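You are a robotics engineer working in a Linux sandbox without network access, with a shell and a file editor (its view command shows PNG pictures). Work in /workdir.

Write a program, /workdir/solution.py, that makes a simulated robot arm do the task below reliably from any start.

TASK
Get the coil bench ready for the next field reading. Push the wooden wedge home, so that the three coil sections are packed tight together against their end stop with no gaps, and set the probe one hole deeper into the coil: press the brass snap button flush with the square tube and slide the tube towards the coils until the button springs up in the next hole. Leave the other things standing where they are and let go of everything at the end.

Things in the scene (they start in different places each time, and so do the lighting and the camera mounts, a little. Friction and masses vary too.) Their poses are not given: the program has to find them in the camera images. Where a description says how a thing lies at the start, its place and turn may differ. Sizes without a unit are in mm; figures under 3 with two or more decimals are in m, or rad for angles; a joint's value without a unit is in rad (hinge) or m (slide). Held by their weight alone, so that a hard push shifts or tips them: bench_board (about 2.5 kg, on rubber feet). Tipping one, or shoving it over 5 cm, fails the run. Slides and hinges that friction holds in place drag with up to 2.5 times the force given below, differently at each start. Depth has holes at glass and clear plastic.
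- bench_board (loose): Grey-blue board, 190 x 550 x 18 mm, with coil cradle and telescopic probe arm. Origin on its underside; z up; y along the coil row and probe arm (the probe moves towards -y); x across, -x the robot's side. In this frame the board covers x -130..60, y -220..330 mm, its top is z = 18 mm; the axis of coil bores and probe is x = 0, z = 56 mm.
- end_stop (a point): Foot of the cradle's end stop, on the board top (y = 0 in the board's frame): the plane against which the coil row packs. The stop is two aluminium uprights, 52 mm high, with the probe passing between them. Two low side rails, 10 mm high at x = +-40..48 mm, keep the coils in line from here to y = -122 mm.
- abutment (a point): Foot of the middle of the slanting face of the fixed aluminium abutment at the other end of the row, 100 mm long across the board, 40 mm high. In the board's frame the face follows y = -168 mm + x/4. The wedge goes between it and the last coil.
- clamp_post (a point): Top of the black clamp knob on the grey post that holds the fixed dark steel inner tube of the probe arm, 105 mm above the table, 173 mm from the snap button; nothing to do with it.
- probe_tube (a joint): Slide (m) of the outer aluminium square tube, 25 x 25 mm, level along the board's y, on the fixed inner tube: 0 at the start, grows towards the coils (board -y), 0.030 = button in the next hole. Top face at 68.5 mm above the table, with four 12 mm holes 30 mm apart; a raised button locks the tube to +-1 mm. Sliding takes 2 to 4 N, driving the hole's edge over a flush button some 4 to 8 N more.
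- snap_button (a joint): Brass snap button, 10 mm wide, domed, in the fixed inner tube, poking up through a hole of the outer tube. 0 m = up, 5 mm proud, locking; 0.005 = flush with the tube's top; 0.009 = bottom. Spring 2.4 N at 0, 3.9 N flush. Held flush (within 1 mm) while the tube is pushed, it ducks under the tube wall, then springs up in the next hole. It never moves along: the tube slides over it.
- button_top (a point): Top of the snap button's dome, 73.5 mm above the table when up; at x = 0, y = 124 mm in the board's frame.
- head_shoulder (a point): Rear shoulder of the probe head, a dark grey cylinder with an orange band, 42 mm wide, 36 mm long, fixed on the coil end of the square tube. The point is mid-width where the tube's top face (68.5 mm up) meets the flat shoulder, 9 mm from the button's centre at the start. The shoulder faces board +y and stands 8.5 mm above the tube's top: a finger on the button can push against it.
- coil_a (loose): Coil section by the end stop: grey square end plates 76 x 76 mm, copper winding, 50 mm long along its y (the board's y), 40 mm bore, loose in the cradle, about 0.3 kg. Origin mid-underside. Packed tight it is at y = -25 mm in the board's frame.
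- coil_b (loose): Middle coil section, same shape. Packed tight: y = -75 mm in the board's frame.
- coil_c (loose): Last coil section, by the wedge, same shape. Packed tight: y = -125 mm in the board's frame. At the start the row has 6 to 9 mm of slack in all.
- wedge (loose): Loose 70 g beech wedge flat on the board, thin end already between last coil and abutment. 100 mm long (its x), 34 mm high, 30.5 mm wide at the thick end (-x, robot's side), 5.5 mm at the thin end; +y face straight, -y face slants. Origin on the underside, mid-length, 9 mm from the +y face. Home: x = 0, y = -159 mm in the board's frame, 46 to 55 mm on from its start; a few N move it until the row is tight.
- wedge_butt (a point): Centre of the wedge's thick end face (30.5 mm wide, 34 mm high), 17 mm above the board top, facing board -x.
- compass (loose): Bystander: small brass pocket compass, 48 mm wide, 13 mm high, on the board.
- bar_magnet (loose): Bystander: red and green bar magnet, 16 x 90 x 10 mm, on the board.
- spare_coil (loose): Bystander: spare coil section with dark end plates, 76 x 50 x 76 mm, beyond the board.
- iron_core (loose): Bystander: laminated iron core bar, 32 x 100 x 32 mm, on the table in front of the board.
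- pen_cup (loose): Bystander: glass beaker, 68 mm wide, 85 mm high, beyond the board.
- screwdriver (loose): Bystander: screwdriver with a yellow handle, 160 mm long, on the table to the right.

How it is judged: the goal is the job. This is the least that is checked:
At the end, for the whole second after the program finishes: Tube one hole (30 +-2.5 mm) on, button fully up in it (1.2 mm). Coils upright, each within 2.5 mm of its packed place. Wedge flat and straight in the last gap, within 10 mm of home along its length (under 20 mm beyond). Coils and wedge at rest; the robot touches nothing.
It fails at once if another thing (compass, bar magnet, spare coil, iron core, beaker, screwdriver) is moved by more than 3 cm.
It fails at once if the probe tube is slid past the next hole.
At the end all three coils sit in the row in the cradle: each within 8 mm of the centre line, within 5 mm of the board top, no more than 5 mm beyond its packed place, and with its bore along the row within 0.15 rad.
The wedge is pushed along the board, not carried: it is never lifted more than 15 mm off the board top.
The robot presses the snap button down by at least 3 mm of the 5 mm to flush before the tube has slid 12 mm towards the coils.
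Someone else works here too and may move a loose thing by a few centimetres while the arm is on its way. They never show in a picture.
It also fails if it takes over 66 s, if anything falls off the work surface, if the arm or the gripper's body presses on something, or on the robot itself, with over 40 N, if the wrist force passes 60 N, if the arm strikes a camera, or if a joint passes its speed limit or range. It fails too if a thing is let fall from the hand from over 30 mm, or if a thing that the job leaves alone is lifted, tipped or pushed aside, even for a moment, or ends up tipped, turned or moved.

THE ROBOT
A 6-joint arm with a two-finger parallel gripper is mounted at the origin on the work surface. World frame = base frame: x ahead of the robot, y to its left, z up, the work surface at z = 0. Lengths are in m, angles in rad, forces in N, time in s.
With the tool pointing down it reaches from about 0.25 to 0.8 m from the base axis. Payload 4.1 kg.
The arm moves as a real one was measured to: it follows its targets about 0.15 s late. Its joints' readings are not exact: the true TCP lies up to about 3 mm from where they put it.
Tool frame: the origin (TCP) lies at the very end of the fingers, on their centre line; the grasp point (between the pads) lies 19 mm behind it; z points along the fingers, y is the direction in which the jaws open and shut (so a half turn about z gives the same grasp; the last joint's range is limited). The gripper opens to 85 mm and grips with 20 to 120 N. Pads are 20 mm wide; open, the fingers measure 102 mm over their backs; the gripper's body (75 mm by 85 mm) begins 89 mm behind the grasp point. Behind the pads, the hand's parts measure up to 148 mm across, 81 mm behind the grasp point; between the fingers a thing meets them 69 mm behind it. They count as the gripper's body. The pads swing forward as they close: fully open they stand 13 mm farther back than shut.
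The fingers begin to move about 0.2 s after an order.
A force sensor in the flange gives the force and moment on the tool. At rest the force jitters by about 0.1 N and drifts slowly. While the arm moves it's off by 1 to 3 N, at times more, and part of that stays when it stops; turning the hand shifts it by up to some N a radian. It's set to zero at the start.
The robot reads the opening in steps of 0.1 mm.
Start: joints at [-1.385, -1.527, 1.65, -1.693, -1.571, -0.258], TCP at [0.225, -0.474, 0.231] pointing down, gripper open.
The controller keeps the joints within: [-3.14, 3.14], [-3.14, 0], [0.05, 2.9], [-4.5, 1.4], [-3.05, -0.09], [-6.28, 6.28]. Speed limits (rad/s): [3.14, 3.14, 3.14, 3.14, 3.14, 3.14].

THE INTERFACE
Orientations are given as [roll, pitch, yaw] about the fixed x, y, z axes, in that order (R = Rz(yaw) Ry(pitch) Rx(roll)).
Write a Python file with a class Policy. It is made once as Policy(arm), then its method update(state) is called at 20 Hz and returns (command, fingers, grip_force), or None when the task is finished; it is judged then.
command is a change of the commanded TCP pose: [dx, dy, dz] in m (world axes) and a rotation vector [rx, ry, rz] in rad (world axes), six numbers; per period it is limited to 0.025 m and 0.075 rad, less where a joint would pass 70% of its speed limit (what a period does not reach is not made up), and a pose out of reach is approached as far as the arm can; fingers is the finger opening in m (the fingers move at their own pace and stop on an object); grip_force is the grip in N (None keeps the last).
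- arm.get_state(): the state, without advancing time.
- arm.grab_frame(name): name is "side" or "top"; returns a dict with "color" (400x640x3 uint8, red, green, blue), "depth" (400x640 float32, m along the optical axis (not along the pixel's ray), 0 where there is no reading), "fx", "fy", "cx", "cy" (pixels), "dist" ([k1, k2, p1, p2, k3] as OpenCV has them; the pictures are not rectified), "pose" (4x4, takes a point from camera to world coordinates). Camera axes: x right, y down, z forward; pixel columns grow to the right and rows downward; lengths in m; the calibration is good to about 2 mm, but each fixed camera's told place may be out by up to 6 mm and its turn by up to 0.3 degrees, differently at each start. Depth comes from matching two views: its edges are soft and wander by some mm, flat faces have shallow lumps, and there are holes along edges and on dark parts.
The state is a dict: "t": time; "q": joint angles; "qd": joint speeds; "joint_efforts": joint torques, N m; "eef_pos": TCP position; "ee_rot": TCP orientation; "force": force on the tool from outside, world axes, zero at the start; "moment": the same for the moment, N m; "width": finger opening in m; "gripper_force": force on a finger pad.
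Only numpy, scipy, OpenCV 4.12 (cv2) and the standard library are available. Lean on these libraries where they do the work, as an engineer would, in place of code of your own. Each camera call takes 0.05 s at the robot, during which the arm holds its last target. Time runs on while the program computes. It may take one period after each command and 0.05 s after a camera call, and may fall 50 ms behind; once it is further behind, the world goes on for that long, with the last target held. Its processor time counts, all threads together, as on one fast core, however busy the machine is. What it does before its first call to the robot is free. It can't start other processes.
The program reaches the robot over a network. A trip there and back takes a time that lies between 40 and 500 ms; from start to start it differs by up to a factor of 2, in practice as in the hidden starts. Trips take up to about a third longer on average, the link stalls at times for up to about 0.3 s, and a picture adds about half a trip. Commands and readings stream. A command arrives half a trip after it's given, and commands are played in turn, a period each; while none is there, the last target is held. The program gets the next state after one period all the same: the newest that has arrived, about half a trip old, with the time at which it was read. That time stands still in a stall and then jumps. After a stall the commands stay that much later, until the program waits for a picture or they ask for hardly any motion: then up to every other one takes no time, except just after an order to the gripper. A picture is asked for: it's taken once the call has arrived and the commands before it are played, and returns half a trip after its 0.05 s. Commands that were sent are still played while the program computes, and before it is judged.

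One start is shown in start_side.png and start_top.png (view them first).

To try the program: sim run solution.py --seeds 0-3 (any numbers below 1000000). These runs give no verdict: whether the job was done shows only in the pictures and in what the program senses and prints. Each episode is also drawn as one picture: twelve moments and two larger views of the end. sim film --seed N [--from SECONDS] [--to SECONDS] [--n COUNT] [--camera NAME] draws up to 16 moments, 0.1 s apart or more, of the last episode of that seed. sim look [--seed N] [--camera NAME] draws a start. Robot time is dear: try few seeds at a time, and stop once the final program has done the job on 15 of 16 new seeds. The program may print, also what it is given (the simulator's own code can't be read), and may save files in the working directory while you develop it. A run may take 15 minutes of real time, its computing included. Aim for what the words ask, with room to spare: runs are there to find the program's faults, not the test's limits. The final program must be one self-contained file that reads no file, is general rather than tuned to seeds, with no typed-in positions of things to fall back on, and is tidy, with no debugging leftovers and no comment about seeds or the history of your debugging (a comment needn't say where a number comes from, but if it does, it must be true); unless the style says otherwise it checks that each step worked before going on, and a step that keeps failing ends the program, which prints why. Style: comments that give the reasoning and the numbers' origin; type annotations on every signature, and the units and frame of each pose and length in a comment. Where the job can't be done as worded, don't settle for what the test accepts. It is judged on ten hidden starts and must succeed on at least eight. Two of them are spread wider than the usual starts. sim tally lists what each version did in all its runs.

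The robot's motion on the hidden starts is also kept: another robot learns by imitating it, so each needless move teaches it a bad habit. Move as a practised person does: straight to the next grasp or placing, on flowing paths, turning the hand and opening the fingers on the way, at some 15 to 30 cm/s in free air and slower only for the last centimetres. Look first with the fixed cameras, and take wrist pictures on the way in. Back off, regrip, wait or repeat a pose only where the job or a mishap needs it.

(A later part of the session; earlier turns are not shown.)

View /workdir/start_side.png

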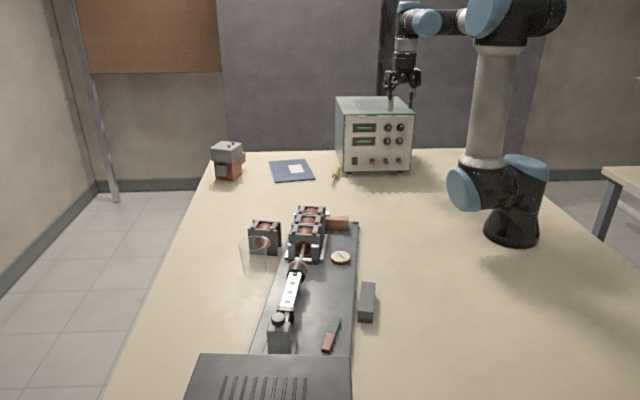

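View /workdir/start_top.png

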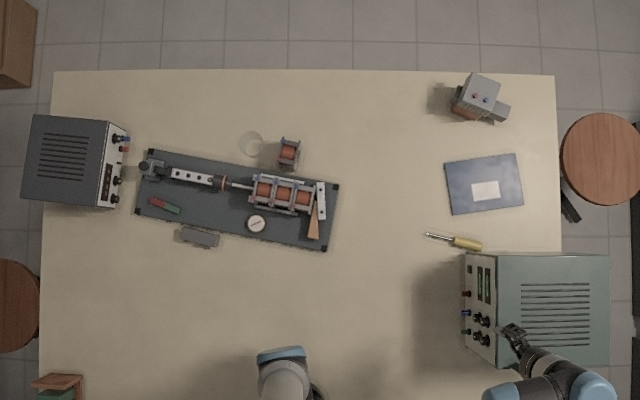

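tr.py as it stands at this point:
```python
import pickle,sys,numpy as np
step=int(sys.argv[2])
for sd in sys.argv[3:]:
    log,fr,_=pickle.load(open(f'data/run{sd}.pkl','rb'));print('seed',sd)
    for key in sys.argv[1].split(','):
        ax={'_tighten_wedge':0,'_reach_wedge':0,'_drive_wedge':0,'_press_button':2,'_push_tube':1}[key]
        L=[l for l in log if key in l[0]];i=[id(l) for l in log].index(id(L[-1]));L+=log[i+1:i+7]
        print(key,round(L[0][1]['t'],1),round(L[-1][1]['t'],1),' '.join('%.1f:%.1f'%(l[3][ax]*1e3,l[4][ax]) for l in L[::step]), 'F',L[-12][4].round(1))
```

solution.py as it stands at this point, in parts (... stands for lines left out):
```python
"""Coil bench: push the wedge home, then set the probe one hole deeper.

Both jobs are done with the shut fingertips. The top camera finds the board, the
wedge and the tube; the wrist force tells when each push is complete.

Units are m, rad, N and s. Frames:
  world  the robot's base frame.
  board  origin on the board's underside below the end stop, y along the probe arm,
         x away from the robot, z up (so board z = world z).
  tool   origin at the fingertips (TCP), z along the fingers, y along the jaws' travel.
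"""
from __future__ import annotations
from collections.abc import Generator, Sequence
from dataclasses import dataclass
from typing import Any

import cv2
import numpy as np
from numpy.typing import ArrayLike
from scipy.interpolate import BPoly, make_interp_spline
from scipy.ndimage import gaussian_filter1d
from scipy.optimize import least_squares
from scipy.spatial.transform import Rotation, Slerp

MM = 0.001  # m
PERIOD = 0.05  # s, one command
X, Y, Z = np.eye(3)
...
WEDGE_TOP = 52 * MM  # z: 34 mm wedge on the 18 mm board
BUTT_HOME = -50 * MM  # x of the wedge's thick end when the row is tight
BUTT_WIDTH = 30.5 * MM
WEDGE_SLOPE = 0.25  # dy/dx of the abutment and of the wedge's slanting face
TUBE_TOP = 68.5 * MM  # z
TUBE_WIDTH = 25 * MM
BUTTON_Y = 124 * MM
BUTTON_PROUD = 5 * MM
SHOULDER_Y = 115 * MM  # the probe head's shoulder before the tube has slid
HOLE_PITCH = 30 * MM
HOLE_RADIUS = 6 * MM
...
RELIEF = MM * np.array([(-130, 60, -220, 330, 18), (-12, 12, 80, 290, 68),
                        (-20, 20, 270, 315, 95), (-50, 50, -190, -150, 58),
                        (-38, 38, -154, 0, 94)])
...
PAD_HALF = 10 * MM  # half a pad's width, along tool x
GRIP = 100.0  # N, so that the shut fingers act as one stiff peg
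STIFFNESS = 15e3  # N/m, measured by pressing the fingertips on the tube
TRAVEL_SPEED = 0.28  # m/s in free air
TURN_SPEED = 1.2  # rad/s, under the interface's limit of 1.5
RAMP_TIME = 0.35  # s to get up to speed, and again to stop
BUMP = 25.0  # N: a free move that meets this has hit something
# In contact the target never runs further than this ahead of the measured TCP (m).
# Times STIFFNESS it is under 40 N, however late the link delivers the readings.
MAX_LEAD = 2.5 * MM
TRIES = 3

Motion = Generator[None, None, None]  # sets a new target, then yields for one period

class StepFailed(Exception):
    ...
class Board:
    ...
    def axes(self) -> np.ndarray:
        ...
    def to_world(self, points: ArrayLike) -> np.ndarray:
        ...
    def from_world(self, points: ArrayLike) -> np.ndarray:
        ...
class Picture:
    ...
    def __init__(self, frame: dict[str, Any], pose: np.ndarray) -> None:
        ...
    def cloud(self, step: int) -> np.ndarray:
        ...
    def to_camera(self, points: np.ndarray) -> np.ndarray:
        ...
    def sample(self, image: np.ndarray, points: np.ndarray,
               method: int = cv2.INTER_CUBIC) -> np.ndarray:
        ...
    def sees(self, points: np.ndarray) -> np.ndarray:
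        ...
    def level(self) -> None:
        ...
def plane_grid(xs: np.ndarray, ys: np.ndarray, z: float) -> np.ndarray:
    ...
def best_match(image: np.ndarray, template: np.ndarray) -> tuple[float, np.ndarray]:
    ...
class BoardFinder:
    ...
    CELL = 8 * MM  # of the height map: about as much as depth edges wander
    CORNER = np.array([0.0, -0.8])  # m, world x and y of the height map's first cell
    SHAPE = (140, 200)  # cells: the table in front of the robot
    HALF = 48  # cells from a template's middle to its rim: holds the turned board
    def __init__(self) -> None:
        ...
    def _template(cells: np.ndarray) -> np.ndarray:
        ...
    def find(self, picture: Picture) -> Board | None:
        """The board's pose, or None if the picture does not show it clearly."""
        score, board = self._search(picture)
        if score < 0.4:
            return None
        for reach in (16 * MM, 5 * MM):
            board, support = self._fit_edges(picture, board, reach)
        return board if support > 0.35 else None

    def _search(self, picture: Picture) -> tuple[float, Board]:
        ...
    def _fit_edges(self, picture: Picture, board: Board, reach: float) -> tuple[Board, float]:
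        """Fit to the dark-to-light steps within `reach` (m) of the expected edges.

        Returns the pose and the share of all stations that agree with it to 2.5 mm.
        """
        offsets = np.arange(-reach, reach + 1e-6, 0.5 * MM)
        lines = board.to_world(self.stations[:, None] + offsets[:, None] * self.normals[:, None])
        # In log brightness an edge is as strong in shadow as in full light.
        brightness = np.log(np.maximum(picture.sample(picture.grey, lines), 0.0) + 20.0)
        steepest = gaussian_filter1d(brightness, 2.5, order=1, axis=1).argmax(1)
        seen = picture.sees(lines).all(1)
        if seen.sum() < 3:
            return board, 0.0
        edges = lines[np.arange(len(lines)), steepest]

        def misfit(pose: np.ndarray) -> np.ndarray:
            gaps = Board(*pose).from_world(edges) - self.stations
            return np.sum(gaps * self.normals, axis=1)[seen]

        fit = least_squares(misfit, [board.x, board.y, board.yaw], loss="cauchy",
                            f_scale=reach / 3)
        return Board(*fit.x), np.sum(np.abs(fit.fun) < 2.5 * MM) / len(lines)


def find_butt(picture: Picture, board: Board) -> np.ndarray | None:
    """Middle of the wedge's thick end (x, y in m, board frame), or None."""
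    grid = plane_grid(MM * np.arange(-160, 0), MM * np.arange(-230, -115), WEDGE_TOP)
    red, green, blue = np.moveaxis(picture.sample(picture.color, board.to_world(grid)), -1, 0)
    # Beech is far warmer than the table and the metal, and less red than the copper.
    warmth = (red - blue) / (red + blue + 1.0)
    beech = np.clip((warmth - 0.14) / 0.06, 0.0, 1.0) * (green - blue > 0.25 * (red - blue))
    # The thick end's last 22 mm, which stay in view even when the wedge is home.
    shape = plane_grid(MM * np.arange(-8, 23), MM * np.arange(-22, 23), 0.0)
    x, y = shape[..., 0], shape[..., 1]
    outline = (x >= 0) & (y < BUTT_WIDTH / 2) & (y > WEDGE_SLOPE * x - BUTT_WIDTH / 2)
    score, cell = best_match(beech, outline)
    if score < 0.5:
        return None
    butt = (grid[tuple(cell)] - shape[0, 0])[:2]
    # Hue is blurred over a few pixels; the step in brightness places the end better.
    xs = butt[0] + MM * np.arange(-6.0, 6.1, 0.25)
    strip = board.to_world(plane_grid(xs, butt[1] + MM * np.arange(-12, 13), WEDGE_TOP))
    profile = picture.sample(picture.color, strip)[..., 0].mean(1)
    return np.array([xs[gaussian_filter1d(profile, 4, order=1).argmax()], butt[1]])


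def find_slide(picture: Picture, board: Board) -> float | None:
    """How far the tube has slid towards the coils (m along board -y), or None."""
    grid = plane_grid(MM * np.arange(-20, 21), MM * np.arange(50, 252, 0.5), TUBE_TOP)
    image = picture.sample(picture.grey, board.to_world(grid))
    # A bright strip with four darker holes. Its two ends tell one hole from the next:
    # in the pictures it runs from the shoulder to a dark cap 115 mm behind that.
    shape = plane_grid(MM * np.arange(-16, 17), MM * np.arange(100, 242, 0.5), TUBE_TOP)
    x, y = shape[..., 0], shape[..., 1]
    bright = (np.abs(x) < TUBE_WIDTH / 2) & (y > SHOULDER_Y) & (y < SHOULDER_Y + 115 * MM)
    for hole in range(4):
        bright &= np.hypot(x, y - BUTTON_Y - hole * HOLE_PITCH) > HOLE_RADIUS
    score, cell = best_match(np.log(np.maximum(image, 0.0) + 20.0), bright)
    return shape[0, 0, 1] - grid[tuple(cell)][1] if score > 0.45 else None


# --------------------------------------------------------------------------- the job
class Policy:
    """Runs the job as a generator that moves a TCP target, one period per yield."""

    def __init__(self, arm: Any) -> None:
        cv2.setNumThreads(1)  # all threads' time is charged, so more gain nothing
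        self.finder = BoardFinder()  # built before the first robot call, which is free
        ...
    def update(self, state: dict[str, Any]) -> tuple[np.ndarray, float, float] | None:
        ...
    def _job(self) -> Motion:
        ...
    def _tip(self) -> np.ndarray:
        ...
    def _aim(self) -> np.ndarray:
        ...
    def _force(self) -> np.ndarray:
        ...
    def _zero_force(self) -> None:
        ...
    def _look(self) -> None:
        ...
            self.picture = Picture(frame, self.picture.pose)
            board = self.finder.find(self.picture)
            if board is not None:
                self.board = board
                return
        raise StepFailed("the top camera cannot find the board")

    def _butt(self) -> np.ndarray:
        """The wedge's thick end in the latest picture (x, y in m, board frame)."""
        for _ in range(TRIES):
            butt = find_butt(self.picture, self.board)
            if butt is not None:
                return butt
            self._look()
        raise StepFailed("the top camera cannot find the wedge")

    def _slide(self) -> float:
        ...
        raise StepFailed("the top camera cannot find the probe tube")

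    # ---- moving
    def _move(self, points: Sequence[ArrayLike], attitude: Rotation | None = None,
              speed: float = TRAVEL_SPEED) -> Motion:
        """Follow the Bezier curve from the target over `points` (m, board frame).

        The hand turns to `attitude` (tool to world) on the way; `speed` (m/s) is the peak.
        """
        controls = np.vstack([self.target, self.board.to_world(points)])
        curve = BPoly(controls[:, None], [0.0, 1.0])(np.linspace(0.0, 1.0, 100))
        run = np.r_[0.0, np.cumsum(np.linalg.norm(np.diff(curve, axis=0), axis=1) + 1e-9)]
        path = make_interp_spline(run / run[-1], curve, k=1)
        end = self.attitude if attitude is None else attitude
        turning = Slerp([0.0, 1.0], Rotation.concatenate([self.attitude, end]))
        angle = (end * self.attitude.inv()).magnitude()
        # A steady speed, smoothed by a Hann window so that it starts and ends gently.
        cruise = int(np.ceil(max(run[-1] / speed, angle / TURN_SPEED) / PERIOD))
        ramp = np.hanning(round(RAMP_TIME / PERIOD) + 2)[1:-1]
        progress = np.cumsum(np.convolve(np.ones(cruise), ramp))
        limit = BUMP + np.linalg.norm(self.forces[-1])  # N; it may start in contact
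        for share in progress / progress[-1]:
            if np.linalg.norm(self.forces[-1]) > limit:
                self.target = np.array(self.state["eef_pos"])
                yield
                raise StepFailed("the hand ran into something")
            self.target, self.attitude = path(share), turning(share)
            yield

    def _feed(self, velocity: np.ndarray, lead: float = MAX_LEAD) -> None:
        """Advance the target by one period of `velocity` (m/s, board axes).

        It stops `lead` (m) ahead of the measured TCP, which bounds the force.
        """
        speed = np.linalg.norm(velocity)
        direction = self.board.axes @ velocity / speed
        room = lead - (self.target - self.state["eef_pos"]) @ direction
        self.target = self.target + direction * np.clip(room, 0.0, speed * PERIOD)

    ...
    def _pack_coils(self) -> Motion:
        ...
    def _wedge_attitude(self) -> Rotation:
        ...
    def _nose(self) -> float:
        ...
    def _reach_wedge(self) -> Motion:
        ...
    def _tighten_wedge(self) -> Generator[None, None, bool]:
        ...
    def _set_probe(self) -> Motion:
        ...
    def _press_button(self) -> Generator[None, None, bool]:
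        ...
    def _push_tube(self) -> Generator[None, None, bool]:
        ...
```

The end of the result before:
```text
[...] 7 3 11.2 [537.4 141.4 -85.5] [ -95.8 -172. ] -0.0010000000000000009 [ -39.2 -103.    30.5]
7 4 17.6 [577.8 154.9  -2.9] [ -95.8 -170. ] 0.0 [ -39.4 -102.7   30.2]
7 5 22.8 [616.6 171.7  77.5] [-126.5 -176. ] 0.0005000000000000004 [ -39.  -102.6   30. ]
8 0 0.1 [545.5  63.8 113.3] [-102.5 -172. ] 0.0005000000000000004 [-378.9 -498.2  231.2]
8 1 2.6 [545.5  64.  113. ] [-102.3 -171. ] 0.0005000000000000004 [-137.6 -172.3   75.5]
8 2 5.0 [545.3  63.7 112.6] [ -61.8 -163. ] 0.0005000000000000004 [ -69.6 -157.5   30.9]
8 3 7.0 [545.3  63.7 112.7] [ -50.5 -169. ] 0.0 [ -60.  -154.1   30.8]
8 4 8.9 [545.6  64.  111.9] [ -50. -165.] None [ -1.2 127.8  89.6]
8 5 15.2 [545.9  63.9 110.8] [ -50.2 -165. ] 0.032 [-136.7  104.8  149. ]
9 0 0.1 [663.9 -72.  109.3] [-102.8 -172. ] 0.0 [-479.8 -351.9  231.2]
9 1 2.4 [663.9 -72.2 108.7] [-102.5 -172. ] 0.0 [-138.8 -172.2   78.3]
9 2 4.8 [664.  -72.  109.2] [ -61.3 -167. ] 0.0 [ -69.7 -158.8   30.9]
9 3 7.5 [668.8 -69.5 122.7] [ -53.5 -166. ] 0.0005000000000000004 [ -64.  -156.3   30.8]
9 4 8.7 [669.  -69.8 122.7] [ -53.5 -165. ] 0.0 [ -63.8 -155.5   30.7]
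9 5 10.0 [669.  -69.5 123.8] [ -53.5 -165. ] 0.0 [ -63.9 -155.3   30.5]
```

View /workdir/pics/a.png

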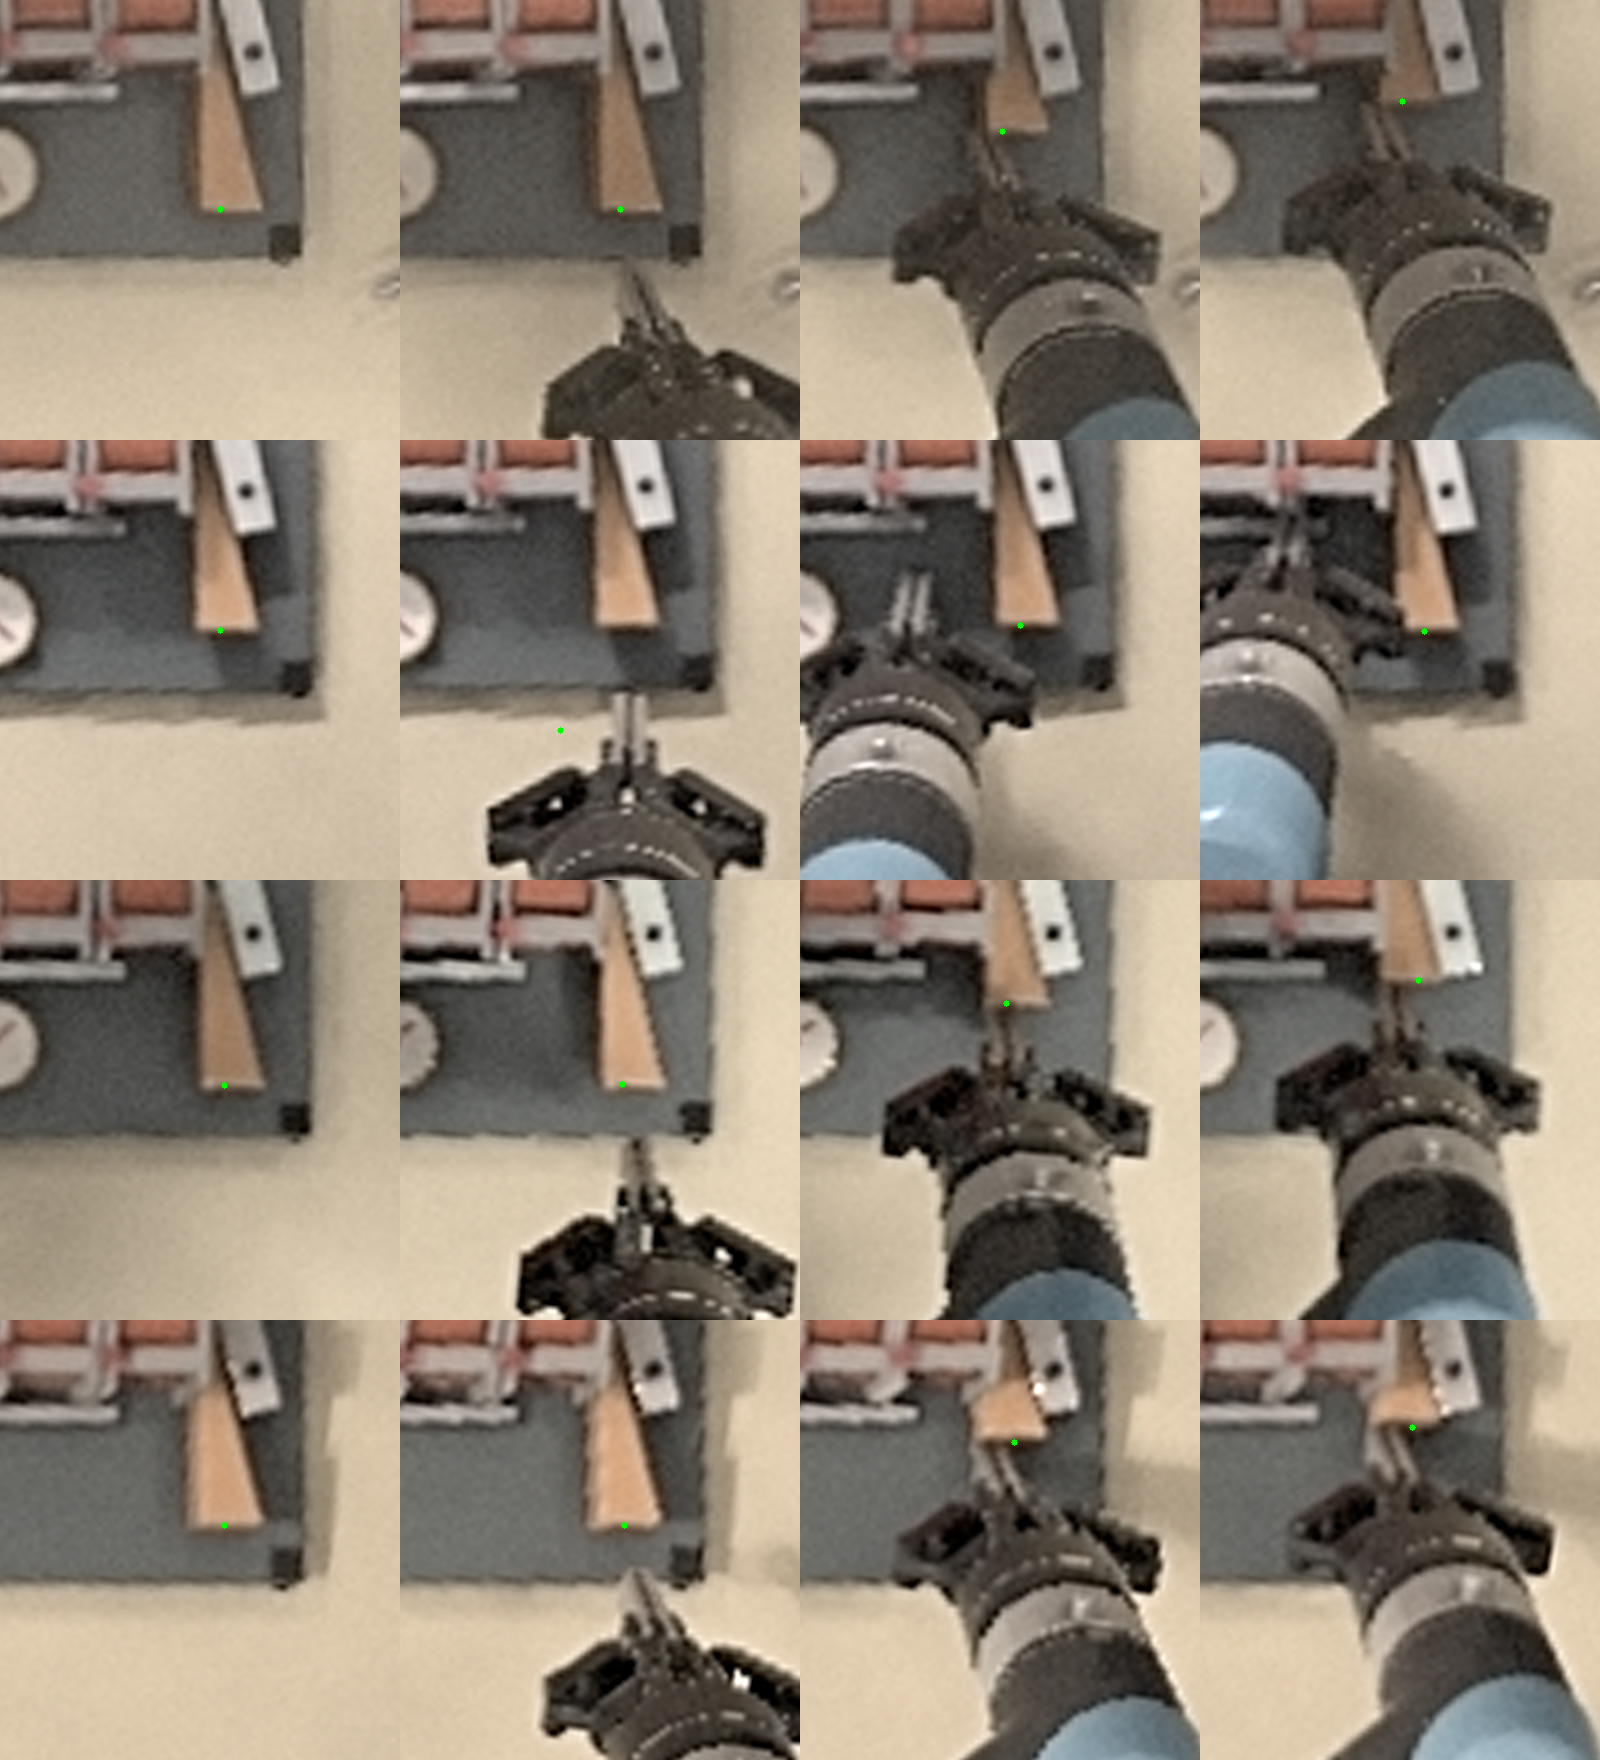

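```bash
cd /workdir; python3 tr.py _push_tube 2 8; cat > kn.py <<'E'
import pickle
from solution import *
from scipy.optimize import minimize
D=[]
for n,tx in(('e_5739',-60.2),('e_5567',-59.0),('run6',-56.1),('run7',None),('run8',-58.7),('run9',-62.8)):
    fr=pickle.load(open(f'data/{n}.pkl','rb'))[1];f=fr[1][0];st=fr[1][2 if n[0]=='e' else 1]
    p0=Picture(fr[0][0],fr[0][0]['pose']);p0.level();p=Picture(f,p0.pose);R=Rotation.from_euler('xyz',st['ee_rot'])
    B=BoardFinder().find(p0)
    nose=10*R.apply(X)@B.axes[:,0]
    D.append((n,p,B,st['eef_pos'],R,None if tx is None else -50-tx-nose))
    for nm,pt in(('table',(-.16,-.12,0)),('wedge',(-.085,-.17,.052)),('wedge2',(-.04,-.162,.052)),('copper',(0,-.13,.09)),('board',(-.09,-.08,.018))):
        r,g,b=p.sample(p.color,B.to_world(plane_grid(pt[0]+MM*np.arange(-3,4),pt[1]+MM*np.arange(-3,4),pt[2]))).mean((0,1));print(nm,'%d %.3f %.3f'%(r,(r-g)/(r+g),(g-b)/(g+b)),end=' | ')
    print()
def prep(d):
    n,p,B,t,R,_=d;c=B.from_world(t+R.apply([0,0,-.095]));g=plane_grid(c[0]+MM*np.arange(-50,50,.5),c[1]+MM*np.arange(-85,85,.5),c[2])
    im=p.sample(p.grey,B.to_world(g));return g,im,np.clip((.75-im/np.percentile(im,80))/.4,0,1)
PR=[prep(d) for d in D]
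ang=np.linspace(0,2*np.pi,16,endpoint=False)
def rend(d,g,q,off):
    n,p,B,t,R,_=d;cam=B.from_world(p.pose[:3,3]);M=np.zeros(g.shape[:2],np.uint8)
    ay,az,r,w,bz,cz,w2=q
    for s in(-1,1):
      for ends,ww in(([(ay,az),(25,bz)],w),([(ay,az),(30,cz)],w2)):
        V=np.array([(x,s*(y+r*np.cos(a)),z+r*np.sin(a)) for x in(-ww,ww) for y,z in ends for a in ang])*MM
        P=B.from_world(t+R.apply(V));P=cam+(P-cam)*((g[0,0,2]-cam[2])/(P[:,2]-cam[2]))[:,None]
        uv=((P[:,:2]+off*MM-g[0,0,:2])/.0005)[:,::-1]
        cv2.fillConvexPoly(M,cv2.convexHull(np.round(uv*16).astype(np.int32)),255,cv2.LINE_AA,4)
    return cv2.GaussianBlur(M/255.,(0,0),2)
W=np.ones((200,340));W[:,170-92:170+92]=0;W[125:,:170-60]=1;W[125:,170+60:]=1;W[:45]=0;W[170:]=0
def res(z):
    o=z[7:].reshape(-1,2);r=[((rend(d,g,z[:7],oo)-dk)*W)[::2,::2].ravel() for d,(g,im,dk),oo in zip(D,PR,o)]
    r.append([3*(oo[0]-d[5]) for d,oo in zip(D,o) if d[5] is not None]);r.append([1*(z[1]+100)]);return np.concatenate(r)
def jac(z):
    return np.array([(res(z+e*.5)-res(z-e*.5)) for e in np.eye(len(z))]).T
z=least_squares(res,np.r_[57,-100,6,13,-62,-120,8,np.zeros(12)],jac,loss='soft_l1',f_scale=.5,max_nfev=25).x
print(z[:7].round(1));O=[]
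for d,(g,im,dk),o in zip(D,PR,z[7:].reshape(-1,2)):
    print(d[0],o.round(1),d[5]);I=cv2.cvtColor(np.clip(im*1.4,0,255).astype(np.uint8),cv2.COLOR_GRAY2BGR)
    cv2.drawContours(I,cv2.findContours((rend(d,g,z[:7],o)>.5).astype(np.uint8),0,1)[0],-1,(0,255,0));O.append(I)
cv2.imwrite('pics/a.png',cv2.resize(np.vstack([np.hstack(O[:3]),np.hstack(O[3:])]),None,fx=1.6,fy=1.6))
E
time python3 kn.py
```

View /workdir/pics/a.png

```text
seed 8
_push_tube 11.7 14.3 129.5:0.3 129.5:0.3 129.3:2.1 129.0:6.3 128.2:7.1 127.0:7.8 125.9:9.1 124.9:8.6 123.1:6.5 121.4:6.2 119.2:6.2 116.8:6.5 114.4:5.8 111.9:6.1 109.6:6.0 106.9:6.2 104.2:4.9 101.9:0.2 100.2:4.1 99.2:3.7 98.5:4.3 98.0:5.5 97.7:7.7 97.4:9.7 97.2:12.0 96.7:11.0 96.4:10.4 F [-3.5  5.5 11.4]
table 136 0.045 0.073 | wedge 134 0.125 0.127 | wedge2 108 0.093 0.087 | copper 110 0.236 0.101 | board 65 -0.006 0.008 | 
table 152 0.040 0.071 | wedge 149 0.117 0.123 | wedge2 80 0.095 0.096 | copper 130 0.219 0.099 | board 75 -0.007 0.012 | 
table 127 0.042 0.072 | wedge 106 0.115 0.118 | wedge2 86 0.088 0.084 | copper 119 0.199 0.089 | board 100 0.038 0.053 | 
table 154 0.041 0.064 | wedge 151 0.114 0.113 | wedge2 102 0.104 0.096 | copper 131 0.212 0.088 | board 48 0.027 0.037 | 
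table 156 0.039 0.072 | wedge 149 0.112 0.118 | wedge2 118 0.080 0.081 | copper 130 0.223 0.101 | board 43 0.036 0.070 | 
table 159 0.047 0.077 | wedge 154 0.125 0.129 | wedge2 130 0.100 0.099 | copper 131 0.229 0.105 | board 79 -0.002 0.016 | 
[  52.2 -123.5    8.3    0.7  -85.4  -92.6   10. ]
e_5739 [ 2.5 -0.1] 1.4241501147548021
e_5567 [ 0.1 -0.4] 0.22408626071375437
run6 [-3.4  0.9] -2.923955222449079
run7 [-5.6 -3.6] None
run8 [-0.3 -3.3] -0.4310156518478294
run9 [3.5 0.4] 4.0954779318501

real	0m5.906s
user	0m15.144s
sys	0m0.281s
```

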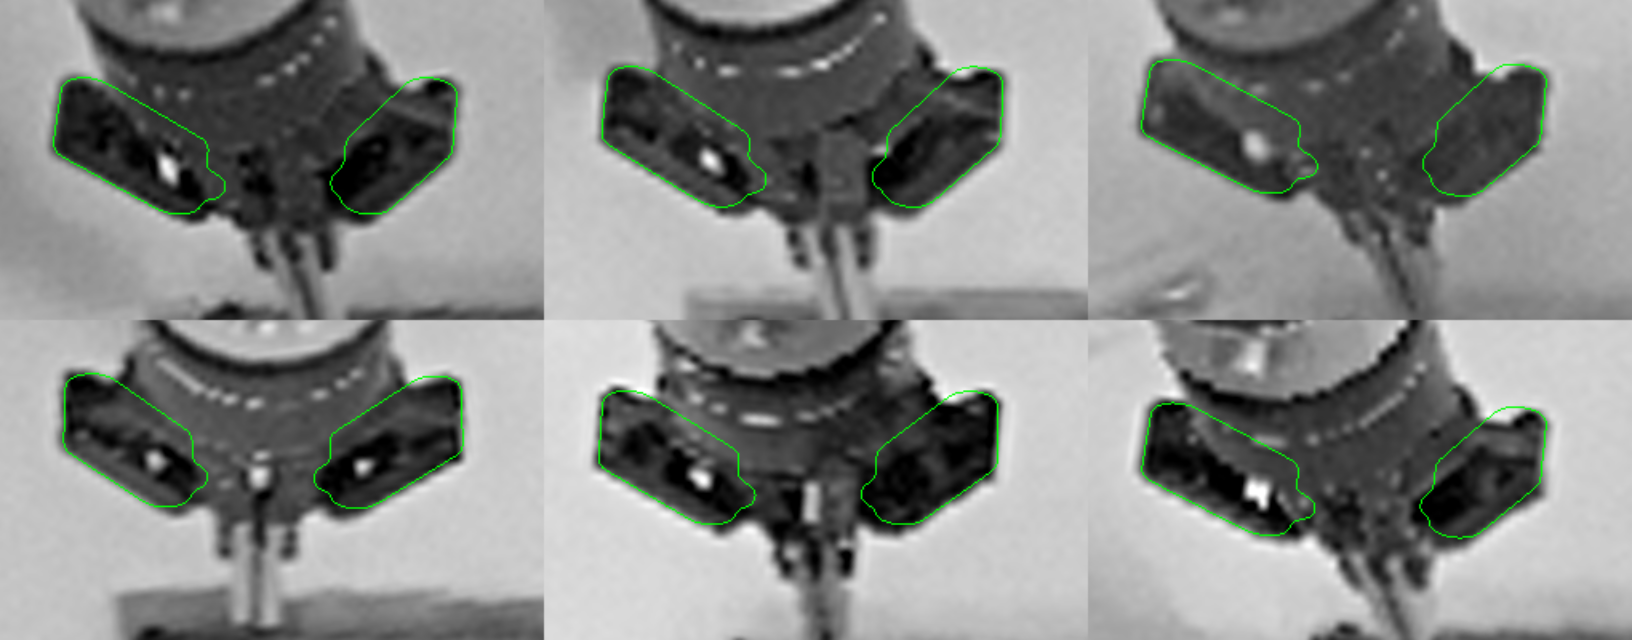

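```bash
cd /workdir; python3 - <<'E'
s=open('solution.py').read()
def rep(a,b):
    global s
    assert s.count(a)==1,a
    s=s.replace(a,b)
def between(a,b,new):
    global s
    i=s.index(a);j=s.index(b,i) if b else len(s)
    s=s[:i]+new+s[j:]
rep('''The top camera finds the board, the
wedge and the tube; the wrist force tells when each push is complete.''','''The top camera finds the board, the
wedge and the tube, and is registered to the arm by a look at the hand. The wrist
force tells when each push is complete, and a picture then confirms it.''')
between('# In contact the target never','Motion =','''TRIES = 3

# ---- The pushes (m, board frame, unless stated) ----
# TCP height behind the wedge: the leaning tips touch the middle of its end face, and
# their low corner clears the board by 8 mm.
PUSH_Z = 31 * MM
# The push ends here in y: 4 mm off the middle of the end face, clear of the abutment.
PUSH_END_Y = -161 * MM
# dy/dx of the push. It is a little steeper than the abutment, so the tips' friction
# helps to carry the coils along. Packing then takes about 5 N; pushing straight took
# up to 10 N, close to the 11 to 17 N at which the board itself was seen to slide.
PUSH_SLOPE = 0.3
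# TCP on the button. The pads' edge must land in the 9 mm between the shoulder and the
# button's crown, so it aims at the middle of that gap.
PRESS_Y = (SHOULDER_Y + BUTTON_Y) / 2 + PAD_HALF
HOVER_Z = 86 * MM  # 9 mm above the probe head
# N on the tube while it slides: three times the button's spring. The surplus also
# holds the board down.
PRESS_FORCE = 12.0
CREEP = 0.005  # m/s into a hard stop: with 0.25 s of lag that overshoots by about 1 mm

''')
between('        # In log brightness','        seen = ','''        # Red sets the blue-grey board off best against the beige table, and on a log
        # scale an edge is as strong in shadow as in full light.
        red = np.log(np.maximum(picture.sample(picture.color, lines)[..., 0], 1.0))
        rise = gaussian_filter1d(red, 2.5, order=1, axis=1)
        # The first strong step from inside counts: a later one is the shadow's edge.
        strong = rise >= 0.55 * rise.max(1, keepdims=True)
        first = (strong & (rise == maximum_filter1d(rise, 5, axis=1))).argmax(1)
''')
rep('len(lines)), steepest]','len(lines)), first]')
rep('import gaussian_filter1d','import gaussian_filter1d, maximum_filter1d')
rep('''        if score < 0.4:
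''','''        if score < 0.4:  # the real board scores about 0.7, even partly hidden by the arm
''')
between('def find_butt','def find_slide','''def find_butt(picture: Picture, board: Board) -> np.ndarray | None:
    """Middle of the wedge's thick end (x, y in m, board frame), or None.

    Good to about 3 mm: side faces that the camera sees widen the outline.
    """
    grid = plane_grid(MM * np.arange(-165, 0), MM * np.arange(-230, -115), WEDGE_TOP)
    red, green, blue = np.moveaxis(picture.sample(picture.color, board.to_world(grid)), -1, 0)
    # Measured redness: table and board under 0.05, beech 0.08 to 0.13. Copper is redder
    # still, but has only half as much yellow for its red.
    redness = (red - green) / np.maximum(red + green, 1.0)
    beech = np.clip((redness - 0.055) / 0.03, 0.0, 1.0) * (green - blue > 0.45 * (red - green))
    # The thick end's last 22 mm, which stay in view even when the wedge is home.
    shape = plane_grid(MM * np.arange(-8, 23), MM * np.arange(-22, 23), 0.0)
    x, y = shape[..., 0], shape[..., 1]
    outline = (x >= 0) & (y < BUTT_WIDTH / 2) & (y > WEDGE_SLOPE * x - BUTT_WIDTH / 2)
    # The constant keeps faint, wedge-shaped noise from scoring as well as real wood.
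    score, cell = best_match(np.where(beech > 0.5, beech, 0.0), outline)
    if score < 0.45:
        return None
    butt = (grid[tuple(cell)] - shape[0, 0])[:2]
    # Hue is blurred over a few pixels; the step in brightness places the end better.
    xs = butt[0] + MM * np.arange(-6.0, 6.1, 0.25)
    strip = board.to_world(plane_grid(xs, butt[1] + MM * np.arange(-12, 13), WEDGE_TOP))
    profile = picture.sample(picture.color, strip)[..., 0].mean(1)
    return np.array([xs[gaussian_filter1d(profile, 4, order=1).argmax()], butt[1]])


'''.replace("The constant keeps","The cut-off keeps"))
rep('''# --------------------------------------------------------------------------- the job''','''def find_hand(picture: Picture, tcp: np.ndarray, attitude: Rotation) -> np.ndarray | None:
    """Where the camera sees the shut hand, less where the arm reports it, or None.

    `tcp` and the result are in m, world frame; `attitude` turns tool to world. The
    marks are the fingers' two outer links, which stand out black against the table.
    """
    # One link's corners (tool frame), fitted to pictures of the shut hand: a 20 mm thick
    # bar with ends of 8.3 mm radius about two pins.
    arc = np.linspace(0.0, 2 * np.pi, 16, endpoint=False)
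    link = MM * np.array([(x, y + 8.3 * np.cos(a), z + 8.3 * np.sin(a)) for x in (-10, 10)
                          for y, z in ((52.2, -123.5), (30.0, -92.6)) for a in arc])
    cell, margin = 0.5 * MM, 32  # the search covers +-16 mm
    middle = tcp + attitude.apply(-110 * MM * Z)
    grid = plane_grid(middle[0] + cell * np.arange(-130, 131),
                      middle[1] + cell * np.arange(-180, 181), middle[2])
    inner = grid[margin:-margin, margin:-margin]
    # Draw the links as the camera would see them on the grid's plane.
    eye = picture.pose[:3, 3]
    outline = np.zeros(inner.shape[:2], np.uint8)
    for side in (-1, 1):
        rays = tcp + attitude.apply(link * (1, side, 1)) - eye
        on_plane = eye + rays * (middle[2] - eye[2]) / rays[:, 2:]
        corners = np.round((on_plane - inner[0, 0])[:, [1, 0]] / cell).astype(np.int32)
        cv2.fillConvexPoly(outline, cv2.convexHull(corners), 1)
    # Compare in a 5 mm band about them, outside the gripper's equally dark body.
    band = cv2.dilate(outline, np.ones((21, 21), np.uint8)) > 0
    band &= np.abs((inner - middle) @ attitude.apply(Y)) > 46 * MM
    inside, outside = band & (outline > 0), band & (outline == 0)
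    weights = (inside.astype(np.float32) - outside) / np.float32(inside.sum())
    # Darkness runs from +1 (under 35% of the table's brightness) to -1 (over 75%).
    grey = picture.sample(picture.grey, grid[::2, ::2])
    grey = cv2.pyrUp(grey)[:-1, :-1]  # the pixels are over 2 mm wide: nothing is lost
    dark = np.clip((0.55 - grey / np.percentile(grey, 80)) / 0.2, -1.0, 1.0)
    scores = cv2.matchTemplate(dark.astype(np.float32), weights, cv2.TM_CCORR)
    _, score, _, (col, row) = cv2.minMaxLoc(scores * inside.sum() / band.sum())
    return cell * np.array([row - margin, col - margin, 0.0]) if score > 0.45 else None


# --------------------------------------------------------------------------- the job''')
rep('''outside) / np.float32(inside.sum())''','''outside) / np.float32(band.sum())''')
rep('''scores * inside.sum() / band.sum())''','scores)')
rep('''    def _butt(self)''','''    def _register_camera(self) -> None:
        """Shift the camera's pose so that it sees the hand where the arm reports it.

        The two disagree by up to 9 mm, and the button leaves only +-4.5 mm.
        """
        offset = find_hand(self.picture, np.array(self.state["eef_pos"]),
                           Rotation.from_euler("xyz", self.state["ee_rot"]))
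        if offset is None:
            print("The hand does not stand out in the picture; relying on touch instead.")
            return
        self.picture.pose[:3, 3] -= offset
        self.board = Board(self.board.x - offset[0], self.board.y - offset[1], self.board.yaw)

    def _butt(self)''')
rep('''              speed: float = TRAVEL_SPEED) -> Motion:''','''              speed: float = TRAVEL_SPEED, exit_speed: float = 0.0) -> Motion:''')
rep('''on the way; `speed` (m/s) is the peak.
''','''on the way. `speed` (m/s) is the
        peak; with an `exit_speed` (m/s) the move flows on into the next one.
''')
rep('''        progress = np.cumsum(np.convolve(np.ones(cruise), ramp))
''','''        steps = np.convolve(np.full(cruise, run[-1] / cruise), ramp / ramp.sum())
        steps[cruise:] = np.maximum(steps[cruise:], exit_speed * PERIOD)
        progress = np.cumsum(steps)
''')
between('    def _feed(',None,'''    def _feed(self, direction: np.ndarray, speed: float, lead: float) -> None:
        """Advance the target for one period along `direction` (board axes) at `speed` (m/s).

        It stops `lead` (m) ahead of the measured TCP. That bounds the force to about
        lead x STIFFNESS, however late the link delivers the readings.
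        """
        unit = self.board.axes @ direction / np.linalg.norm(direction)
        room = lead - (self.target - self.state["eef_pos"]) @ unit
        self.target = self.target + unit * np.clip(room, 0.0, speed * PERIOD)

    def _ease_off(self, axis: np.ndarray) -> Motion:
        """Stop pushing along a board axis: take the target back to the measured TCP."""
        unit = self.board.axes @ axis
        self.target = self.target - unit * ((self.target - self.state["eef_pos"]) @ unit)
        yield

    def _arrive(self) -> Motion:
        """Let the lagging arm come within 4 mm of its target, with the fingers shut."""
        for _ in range(round(3.0 / PERIOD)):
            near = np.linalg.norm(self.target - self.state["eef_pos"]) < 4 * MM
            if near and self.state["width"] < 1 * MM:
                return
            yield
        raise StepFailed("the hand does not reach its target with the fingers shut")

    # ---- the wedge
    def _pack_coils(self) -> Motion:
        """Push the wedge until the row is tight, and check that it is home."""
        yield from self._leave_start()
        # The last look before touching anything: things may have been moved meanwhile.
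        self._look()
        self._register_camera()
        butt = self._butt()
        failures = 0
        while failures < TRIES:
            yield from self._line_up(butt)
            tight = yield from self._drive_wedge()
            self._look()
            before, butt = butt, self._butt()
            # A felt stop needs only the picture's rough consent: 5 mm of the wedge's
            # travel is 1.25 mm along the row. Without one the picture must be sure.
            if BUTT_HOME - butt[0] < (5 * MM if tight else 1.5 * MM):
                return
            if butt[0] - before[0] < 3 * MM:  # a stiff wedge that still moves may go on
                failures += 1
        yield from self._move([self._aim() + MM * np.array([-30, 0, 30])])
        raise StepFailed(f"the wedge sticks {(BUTT_HOME - butt[0]) / MM:.0f} mm short of home")

    def _wedge_attitude(self) -> Rotation:
        """Tool to world for the wedge: pad edges forward, leaning back to the robot.

        The lean keeps the hand's links off the coils. At 0.4 rad to the camera's line of
        sight it also leaves the wedge in view; more would fold the elbow to its limit.
        """
        camera = self.board.from_world(self.picture.pose[:3, 3])
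        lean = 0.4 + np.arctan2(BUTT_HOME - camera[0], camera[2])
        return Rotation.from_euler("xyz", [np.pi, -np.clip(lean, 0.3, 0.5), self.board.yaw])

    def _nose(self) -> float:
        """How far the leaning fingertips' front edge is ahead of the TCP (m, board x)."""
        return PAD_HALF * self.attitude.apply(X) @ self.board.axes[:, 0]

    def _leave_start(self) -> Motion:
        """Swing over to just behind and above the wedge, shutting the fingers on the way."""
        x, y = self._butt()
        start = self.target
        # The tips start barely above an instrument, so the curve sets off upwards, and
        # the fingers, which grow 13 mm longer as they shut, wait until it has risen.
        # It ends 23 mm above the wedge's top: safe even if the board has been moved.
        hover = np.array([x - 35 * MM, y, WEDGE_TOP + 23 * MM])
        above = np.array([x - 45 * MM, y, start[2] + 30 * MM])
        rise = 0.8 * self._aim() + 0.2 * above + 70 * MM * Z
        for _ in self._move([rise, above, hover], self._wedge_attitude()):
            if self.target[2] > start[2] + 15 * MM:
                self.opening = 0.0
            yield
        yield from self._arrive()

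    def _line_up(self, butt: np.ndarray) -> Motion:
        """Swoop to 8 mm behind the wedge's end, `butt` (x, y in m, board frame)."""
        y = PUSH_END_Y + PUSH_SLOPE * (butt[0] - BUTT_HOME)
        y = np.clip(y, butt[1] - 7 * MM, butt[1] + 7 * MM)  # both pads on the end face
        touch = np.array([butt[0] - self._nose(), y, PUSH_Z])
        if np.linalg.norm(self._aim() - touch) < 8 * MM:
            return  # still there from the previous push
        along = X + PUSH_SLOPE * Y
        points = [touch - 25 * MM * along, touch - 8 * MM * along]
        if self._aim()[0] > points[-1][0]:  # beside or over the wedge: go back above it
            points = [(*point[:2], 110 * MM) for point in (self._aim(), points[0])] + points
        yield from self._move(points, self._wedge_attitude(), speed=0.15, exit_speed=0.05)

    def _drive_wedge(self) -> Generator[None, None, bool]:
        """Push the wedge towards home. Returns whether the row was felt to come tight."""
        home = np.array([BUTT_HOME - self._nose(), PUSH_END_Y, PUSH_Z])
        way = home - self._aim()
        along = X + (way[1] / way[0] if way[0] > 20 * MM else PUSH_SLOPE) * Y
        if way[0] > 20 * MM:  # otherwise the tips already touch, and the last tare holds
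            self._zero_force()
        loads = []  # N
        easy = self._tip()[0]  # the last x at which the load was too low to shift the board
        tight = False
        for _ in range(round(10.0 / PERIOD)):
            x = self._tip()[0]
            loads.append(-self._force()[0])
            if loads[-1] < 9.0:
                easy = x
            # Each coil that joins in adds under 2 N; a tight row adds 15 N a millimetre.
            tight = x > home[0] - 5 * MM and loads[-1] > max(6.5, np.median(loads[-12:]) + 3.0)
            if tight or x > home[0] + 4 * MM or x > easy + 5 * MM or loads[-1] > BUMP:
                break
            speed = np.clip(4.0 * (home[0] - 2 * MM - self._aim()[0]), CREEP, 0.05)
            self._feed(along, speed, lead=2 * MM + 0.4 * speed)
            yield
        yield from self._ease_off(X)
        return tight

    # ---- the probe
    def _set_probe(self) -> Motion:
        """Press the button, slide the tube to the next hole, withdraw and check."""
        unslid = self._slide()  # the picture's reading for no slide, within 1 mm of zero
        slide = 0.0
        # Back out of the wedge's corner and arch over the 94 mm high coils.
        via = [self._aim() + MM * np.array([-45, 0, 70]), MM * np.array([-90, -90, 190])]
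        for _ in range(TRIES):
            yield from self._reach_tube(via, slide)
            yield from self._press_button(expect_button=slide < 4 * MM)
            locked = yield from self._push_tube(HOLE_PITCH - slide)
            # Up off the tube, then far enough back that the wrist no longer hides it.
            aim = self._aim()
            yield from self._move([aim + MM * np.array([0, 5, 60]),
                                   aim + MM * np.array([-140, 5, 80])])
            self._look()
            slide = self._slide() - unslid
            # The button leaves +-1 mm of play and the picture is good to another 1 mm.
            if abs(slide - HOLE_PITCH) <= (3 * MM if locked else 2 * MM):
                return
            if slide > HOLE_PITCH:
                break
            via = []
        raise StepFailed(f"the tube has slid {slide / MM:.0f} mm and is not in its next hole")

    def _reach_tube(self, via: list[np.ndarray], slide: float) -> Motion:
        """Hover behind the shoulder of the tube, which has slid by `slide` (m).

        `via` (m, board frame) shapes the way there. The jaws turn across the tube: along
        their travel the fingers give way at about 15 N, edge-on they are stiff.
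        """
        hover = np.array([0.0, PRESS_Y - slide, HOVER_Z])
        points = [*via, hover + 70 * MM * Z, hover]
        for _ in range(TRIES):
            upright = Rotation.from_euler("xyz", [np.pi, 0.0, self.board.yaw + np.pi / 2])
            yield from self._move(points, upright)
            self._look()
            if np.linalg.norm(self._aim() - hover) < 2.5 * MM:  # the board is still there
                return
            points = [hover]
        raise StepFailed("the board does not stay in one place")

    def _press_button(self, expect_button: bool) -> Motion:
        """Press down until the tips lie on the tube, which holds the button flush.

        The pads are wider than the hole, so they cannot push the button too far.
        """
        for _ in range(TRIES):
            height, spring = yield from self._touch_down()
            if height > TUBE_TOP + 5.5 * MM:  # on the head, which stands 8.5 mm higher
                shift = 5 * MM
            elif expect_button and spring < 1.2:  # behind the button: its spring gives 3 N
                shift = -6 * MM
            else:
                return
            x, y, _ = self._aim()
            yield from self._move([(x, y, HOVER_Z), (x, y + shift, HOVER_Z)], speed=0.1)
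        raise StepFailed("the fingertips cannot find the snap button")

    def _touch_down(self) -> Generator[None, None, tuple[float, float]]:
        """Lower the tips onto something hard.

        Returns the TCP's height there (m) and the soft force (N) met just above it.
        """
        trace = []  # (height in m, load in N)
        flush = TUBE_TOP - 1 * MM  # where the hard stop is expected at the latest
        touched = False
        for period in range(round(10.0 / PERIOD)):
            if period <= 5:  # the readings still show the hand at rest, in free air
                self._zero_force()
            height, load = self._tip()[2], self._force()[2]
            trace.append((height, load))
            if load > 7.0:  # well over the button's 3.9 N
                rise, loads = (np.array(trace) - (height, 0.0)).T
                soft = loads[(rise > 1 * MM) & (rise < 4 * MM)]
                free = loads[(rise > 6 * MM) & (rise < 11 * MM)]
                if soft.size == 0 or free.size == 0:
                    return height, 0.0
                return height, np.median(soft) - np.median(free)
            if not touched and load > 1.5 and height < TUBE_TOP + 10 * MM:
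                touched, flush = True, height - BUTTON_PROUD
            z = self._aim()[2]
            speed = np.interp(z - TUBE_TOP, (10 * MM, 14 * MM), (0.009, 0.025))
            # Near the stop the lead shrinks to what gives the wanted force, so the press
            # ends without a knock.
            self._feed(-Z, speed, 0.3 * speed if z > flush else 1.2 * PRESS_FORCE / STIFFNESS)
            if height < TUBE_TOP - 6 * MM:
                break
            yield
        yield from self._move([(*self._aim()[:2], HOVER_Z)], speed=0.1)
        raise StepFailed("the fingertips did not meet the probe tube")

    def _push_tube(self, distance: float) -> Generator[None, None, bool]:
        """Slide the tube about `distance` (m) along board -y. Returns whether it locked.

        The tips drag the tube by friction. If they slip, the shoulder catches them within
        9 mm. Either way they stay clear of the next hole, so the button is free to rise.
        """
        start = self._tip()[1]
        sliding = []  # N, the loads before the lock can be reached
        locked = False
        for _ in range(round(10.0 / PERIOD)):
            left = distance - (start - self._tip()[1])
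            _, load, press = self._force()
            if left > 1 * MM or not sliding:
                sliding.append(load)
            locked = left <= 1 * MM and load > np.median(sliding) + 4.0
            if locked or left < -11 * MM or load > BUMP:
                break
            # Gently while the hole's edge rides over the button, and at a creep for the
            # last 2 mm, which gives the button time to spring up.
            gone = start - self._aim()[1]
            speed = min(np.interp(gone, (4 * MM, 9 * MM), (0.015, 0.03)),
                        np.interp(distance - gone, (2 * MM, 8 * MM), (CREEP, 0.03)))
            self._feed(-Y, speed, lead=3 * MM + 0.3 * speed)
            # Hold the press; 6% of the error a period is stable despite the lag.
            self.target = self.target + Z * 0.06 * (press - PRESS_FORCE) / STIFFNESS
            yield
        yield from self._ease_off(Y)
        return locked
''')
open('solution.py','w').write(s)
E
cat > off.py <<'E'
import pickle,glob,time,solution
from solution import *
F=BoardFinder();cv2.setNumThreads(1)
sc=[];_m=cv2.minMaxLoc
def mm(a):
    r=_m(a);sc.append(round(r[1],2));return r
cv2.minMaxLoc=mm
import sys
for n in sys.argv[1:]:
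    d=pickle.load(open(n,'rb'))
    fr=[(f,None) for f in d['top'][:1]] if isinstance(d,dict) else [(f[0],f[2 if 'e_' in n else 1]) for f in d[1]]
    p0=Picture(fr[0][0],fr[0][0]['pose']);p0.level()
    for k,(f,st) in enumerate(fr):
        p=Picture(f,p0.pose);t=time.time();B=F.find(p);t=time.time()-t;sup=F._fit_edges(p,B,.005)[1]
        bt=find_butt(p,B);s1=sc[-1];sl=find_slide(p,B);s2=sc[-1];h=''
        if k==1:t2=time.time();h=(find_hand(p,st['eef_pos'],Rotation.from_euler('xyz',st['ee_rot']))@B.axes*1e3).round(1),sc[-1],round(time.time()-t2,3)
        print(n[5:-4],k,'%.1f %.1f %.1f sup %.2f'%(B.x*1e3,B.y*1e3,B.yaw*1e3,sup),None if bt is None else (bt*1e3).round(1),s1,None if sl is None else round(sl*1e3,1),s2,*h)
E
python3 off.py data/s*.pkl data/e_* data/run*
```

```text
s0 0 540.1 142.4 -11.9 sup 0.88 [-105.5 -181. ] 0.73 -1.0 0.86
s1 0 535.7 146.2 177.0 sup 0.71 [-104.3 -176. ] 0.73 -2.0 0.82
s10 0 551.3 -98.4 -145.3 sup 0.78 [-104.3 -172. ] 0.73 0.5 0.83
s11 0 557.1 -8.9 -177.2 sup 0.87 [-103.5 -173. ] 0.72 0.5 0.84
s2 0 574.2 -90.5 -163.3 sup 0.89 [ -96.2 -181. ] 0.67 -0.5 0.85
s3 0 555.6 -30.7 34.1 sup 0.87 [-102.5 -174. ] 0.72 -0.5 0.85
s4 0 586.2 -17.3 -170.6 sup 0.82 [ -96.8 -172. ] 0.71 2.0 0.85
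s5 0 622.0 -12.7 -88.0 sup 0.78 [-103. -179.] 0.68 1.0 0.84
s6 0 595.5 -127.1 -47.1 sup 0.90 [-105. -171.] 0.73 0.0 0.83
s7 0 527.7 139.1 -105.1 sup 0.88 [ -95.8 -172. ] 0.72 -1.0 0.81
s8 0 545.5 63.8 113.3 sup 0.90 [-103.3 -173. ] 0.73 0.5 0.85
s9 0 663.9 -72.0 109.3 sup 0.95 [-103. -173.] 0.71 0.0 0.83
e_5567 0 555.6 -30.7 34.1 sup 0.87 [-102.5 -174. ] 0.72 -0.5 0.85
e_5567 1 555.0 -30.8 30.9 sup 0.86 [-125. -165.] 0.86 -0.5 0.85 [ 0.5 -0.5  0. ] 0.89 0.01
e_5567 2 555.2 -30.8 31.1 sup 0.83 [-101.8 -174. ] 0.75 -0.5 0.85
e_5567 3 560.3 -31.4 44.1 sup 0.78 [ -75. -199.] 1.0 -0.5 0.86
e_5567 4 561.1 -31.2 49.2 sup 0.69 [ -50. -165.] 0.77 None 0.28
e_5567 5 561.3 -31.3 48.8 sup 0.69 [ -50. -166.] 0.76 None 0.3
e_5567 6 561.3 -31.2 49.8 sup 0.68 [ -50. -166.] 0.75 31.5 0.51
e_5567 7 561.0 -31.5 49.6 sup 0.66 [ -49.7 -165. ] 0.76 None 0.33
e_5739 0 574.2 -90.5 -163.3 sup 0.89 [ -96.2 -181. ] 0.67 -0.5 0.85
e_5739 1 574.2 -90.5 -163.4 sup 0.97 [-125.2 -149. ] 1.0 -0.5 0.85 [ 3. -0.  0.] 0.88 0.007
e_5739 2 574.3 -90.5 -163.4 sup 0.96 [ -96.5 -180. ] 0.67 -0.5 0.86
e_5739 3 581.5 -91.4 -142.2 sup 0.87 [ -51.8 -166. ] 0.74 -0.5 0.85
e_5739 4 581.1 -91.6 -143.0 sup 0.74 [ -50. -166.] 0.74 None 0.26
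e_5739 5 581.4 -91.4 -142.0 sup 0.68 [ -50.2 -166. ] 0.75 None 0.35
e_5739 6 581.4 -91.5 -142.4 sup 0.76 [ -50. -166.] 0.75 31.5 0.47
e_5739 7 580.4 -93.3 -142.8 sup 0.75 [-120.8 -178. ] 1.0 None 0.44
run6 0 595.5 -127.1 -47.1 sup 0.90 [-105. -171.] 0.73 0.0 0.83
run6 1 595.7 -127.1 -46.8 sup 0.88 [-105.3 -172. ] 0.76 0.0 0.83 [-2.5  0.9  0. ] 0.79 0.01
run6 2 595.7 -126.9 -46.8 sup 0.83 [ -66. -163.] 0.69 0.0 0.84
run6 3 595.5 -126.9 -46.0 sup 0.80 [ -51.5 -161. ] 0.73 0.0 0.84
run6 4 595.2 -127.1 -47.4 sup 0.70 [ -50.2 -167. ] 0.71 None 0.37
run6 5 595.4 -127.1 -46.3 sup 0.85 [ -50.5 -167. ] 0.71 31.5 0.83
run7 0 527.7 139.1 -105.1 sup 0.88 [ -95.8 -172. ] 0.72 -1.0 0.81
run7 1 527.4 139.1 -106.0 sup 0.87 [ -95.8 -173. ] 0.73 -1.0 0.81 [-5.2 -3.6  0. ] 0.87 0.007
run7 2 527.1 139.0 -108.1 sup 0.81 [ -95.5 -172. ] 0.73 -1.5 0.81
run7 3 537.3 141.5 -86.2 sup 0.82 [ -94.8 -174. ] 0.76 -1.0 0.81
run7 4 578.0 155.0 -1.4 sup 0.81 [ -96.5 -171. ] 0.76 0.0 0.8
run7 5 616.5 171.8 77.5 sup 0.67 [ -95.8 -174. ] 0.75 0.5 0.81
run8 0 545.5 63.8 113.3 sup 0.90 [-103.3 -173. ] 0.73 0.5 0.85
run8 1 545.5 64.0 112.9 sup 0.89 [-145. -153.] 1.0 0.5 0.84 [ 0.1 -3.5  0. ] 0.87 0.006
run8 2 545.3 63.8 112.7 sup 0.83 [ -61.8 -163. ] 0.67 0.5 0.84
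run8 3 545.2 63.7 112.2 sup 0.79 [ -50. -166.] 0.63 0.0 0.85
run8 4 545.5 64.0 112.2 sup 0.66 [ -50.5 -165. ] 0.74 None 0.18
run8 5 545.9 63.9 110.8 sup 0.82 [ -50.8 -167. ] 0.74 32.0 0.84
run9 0 663.9 -72.0 109.3 sup 0.95 [-103. -173.] 0.71 0.0 0.83
run9 1 664.0 -72.2 108.8 sup 0.90 [-102.8 -170. ] 0.69 0.0 0.81 [3.5 0.1 0. ] 0.8 0.006
run9 2 663.9 -72.0 108.6 sup 0.85 [ -61.3 -166. ] 0.67 0.0 0.81
run9 3 668.9 -69.4 123.1 sup 0.80 [ -53.5 -164. ] 0.76 0.5 0.83
run9 4 668.9 -69.8 122.8 sup 0.86 [ -53.5 -165. ] 0.76 0.0 0.83
run9 5 669.0 -69.5 123.3 sup 0.83 [ -54.3 -163. ] 0.75 0.0 0.83
```

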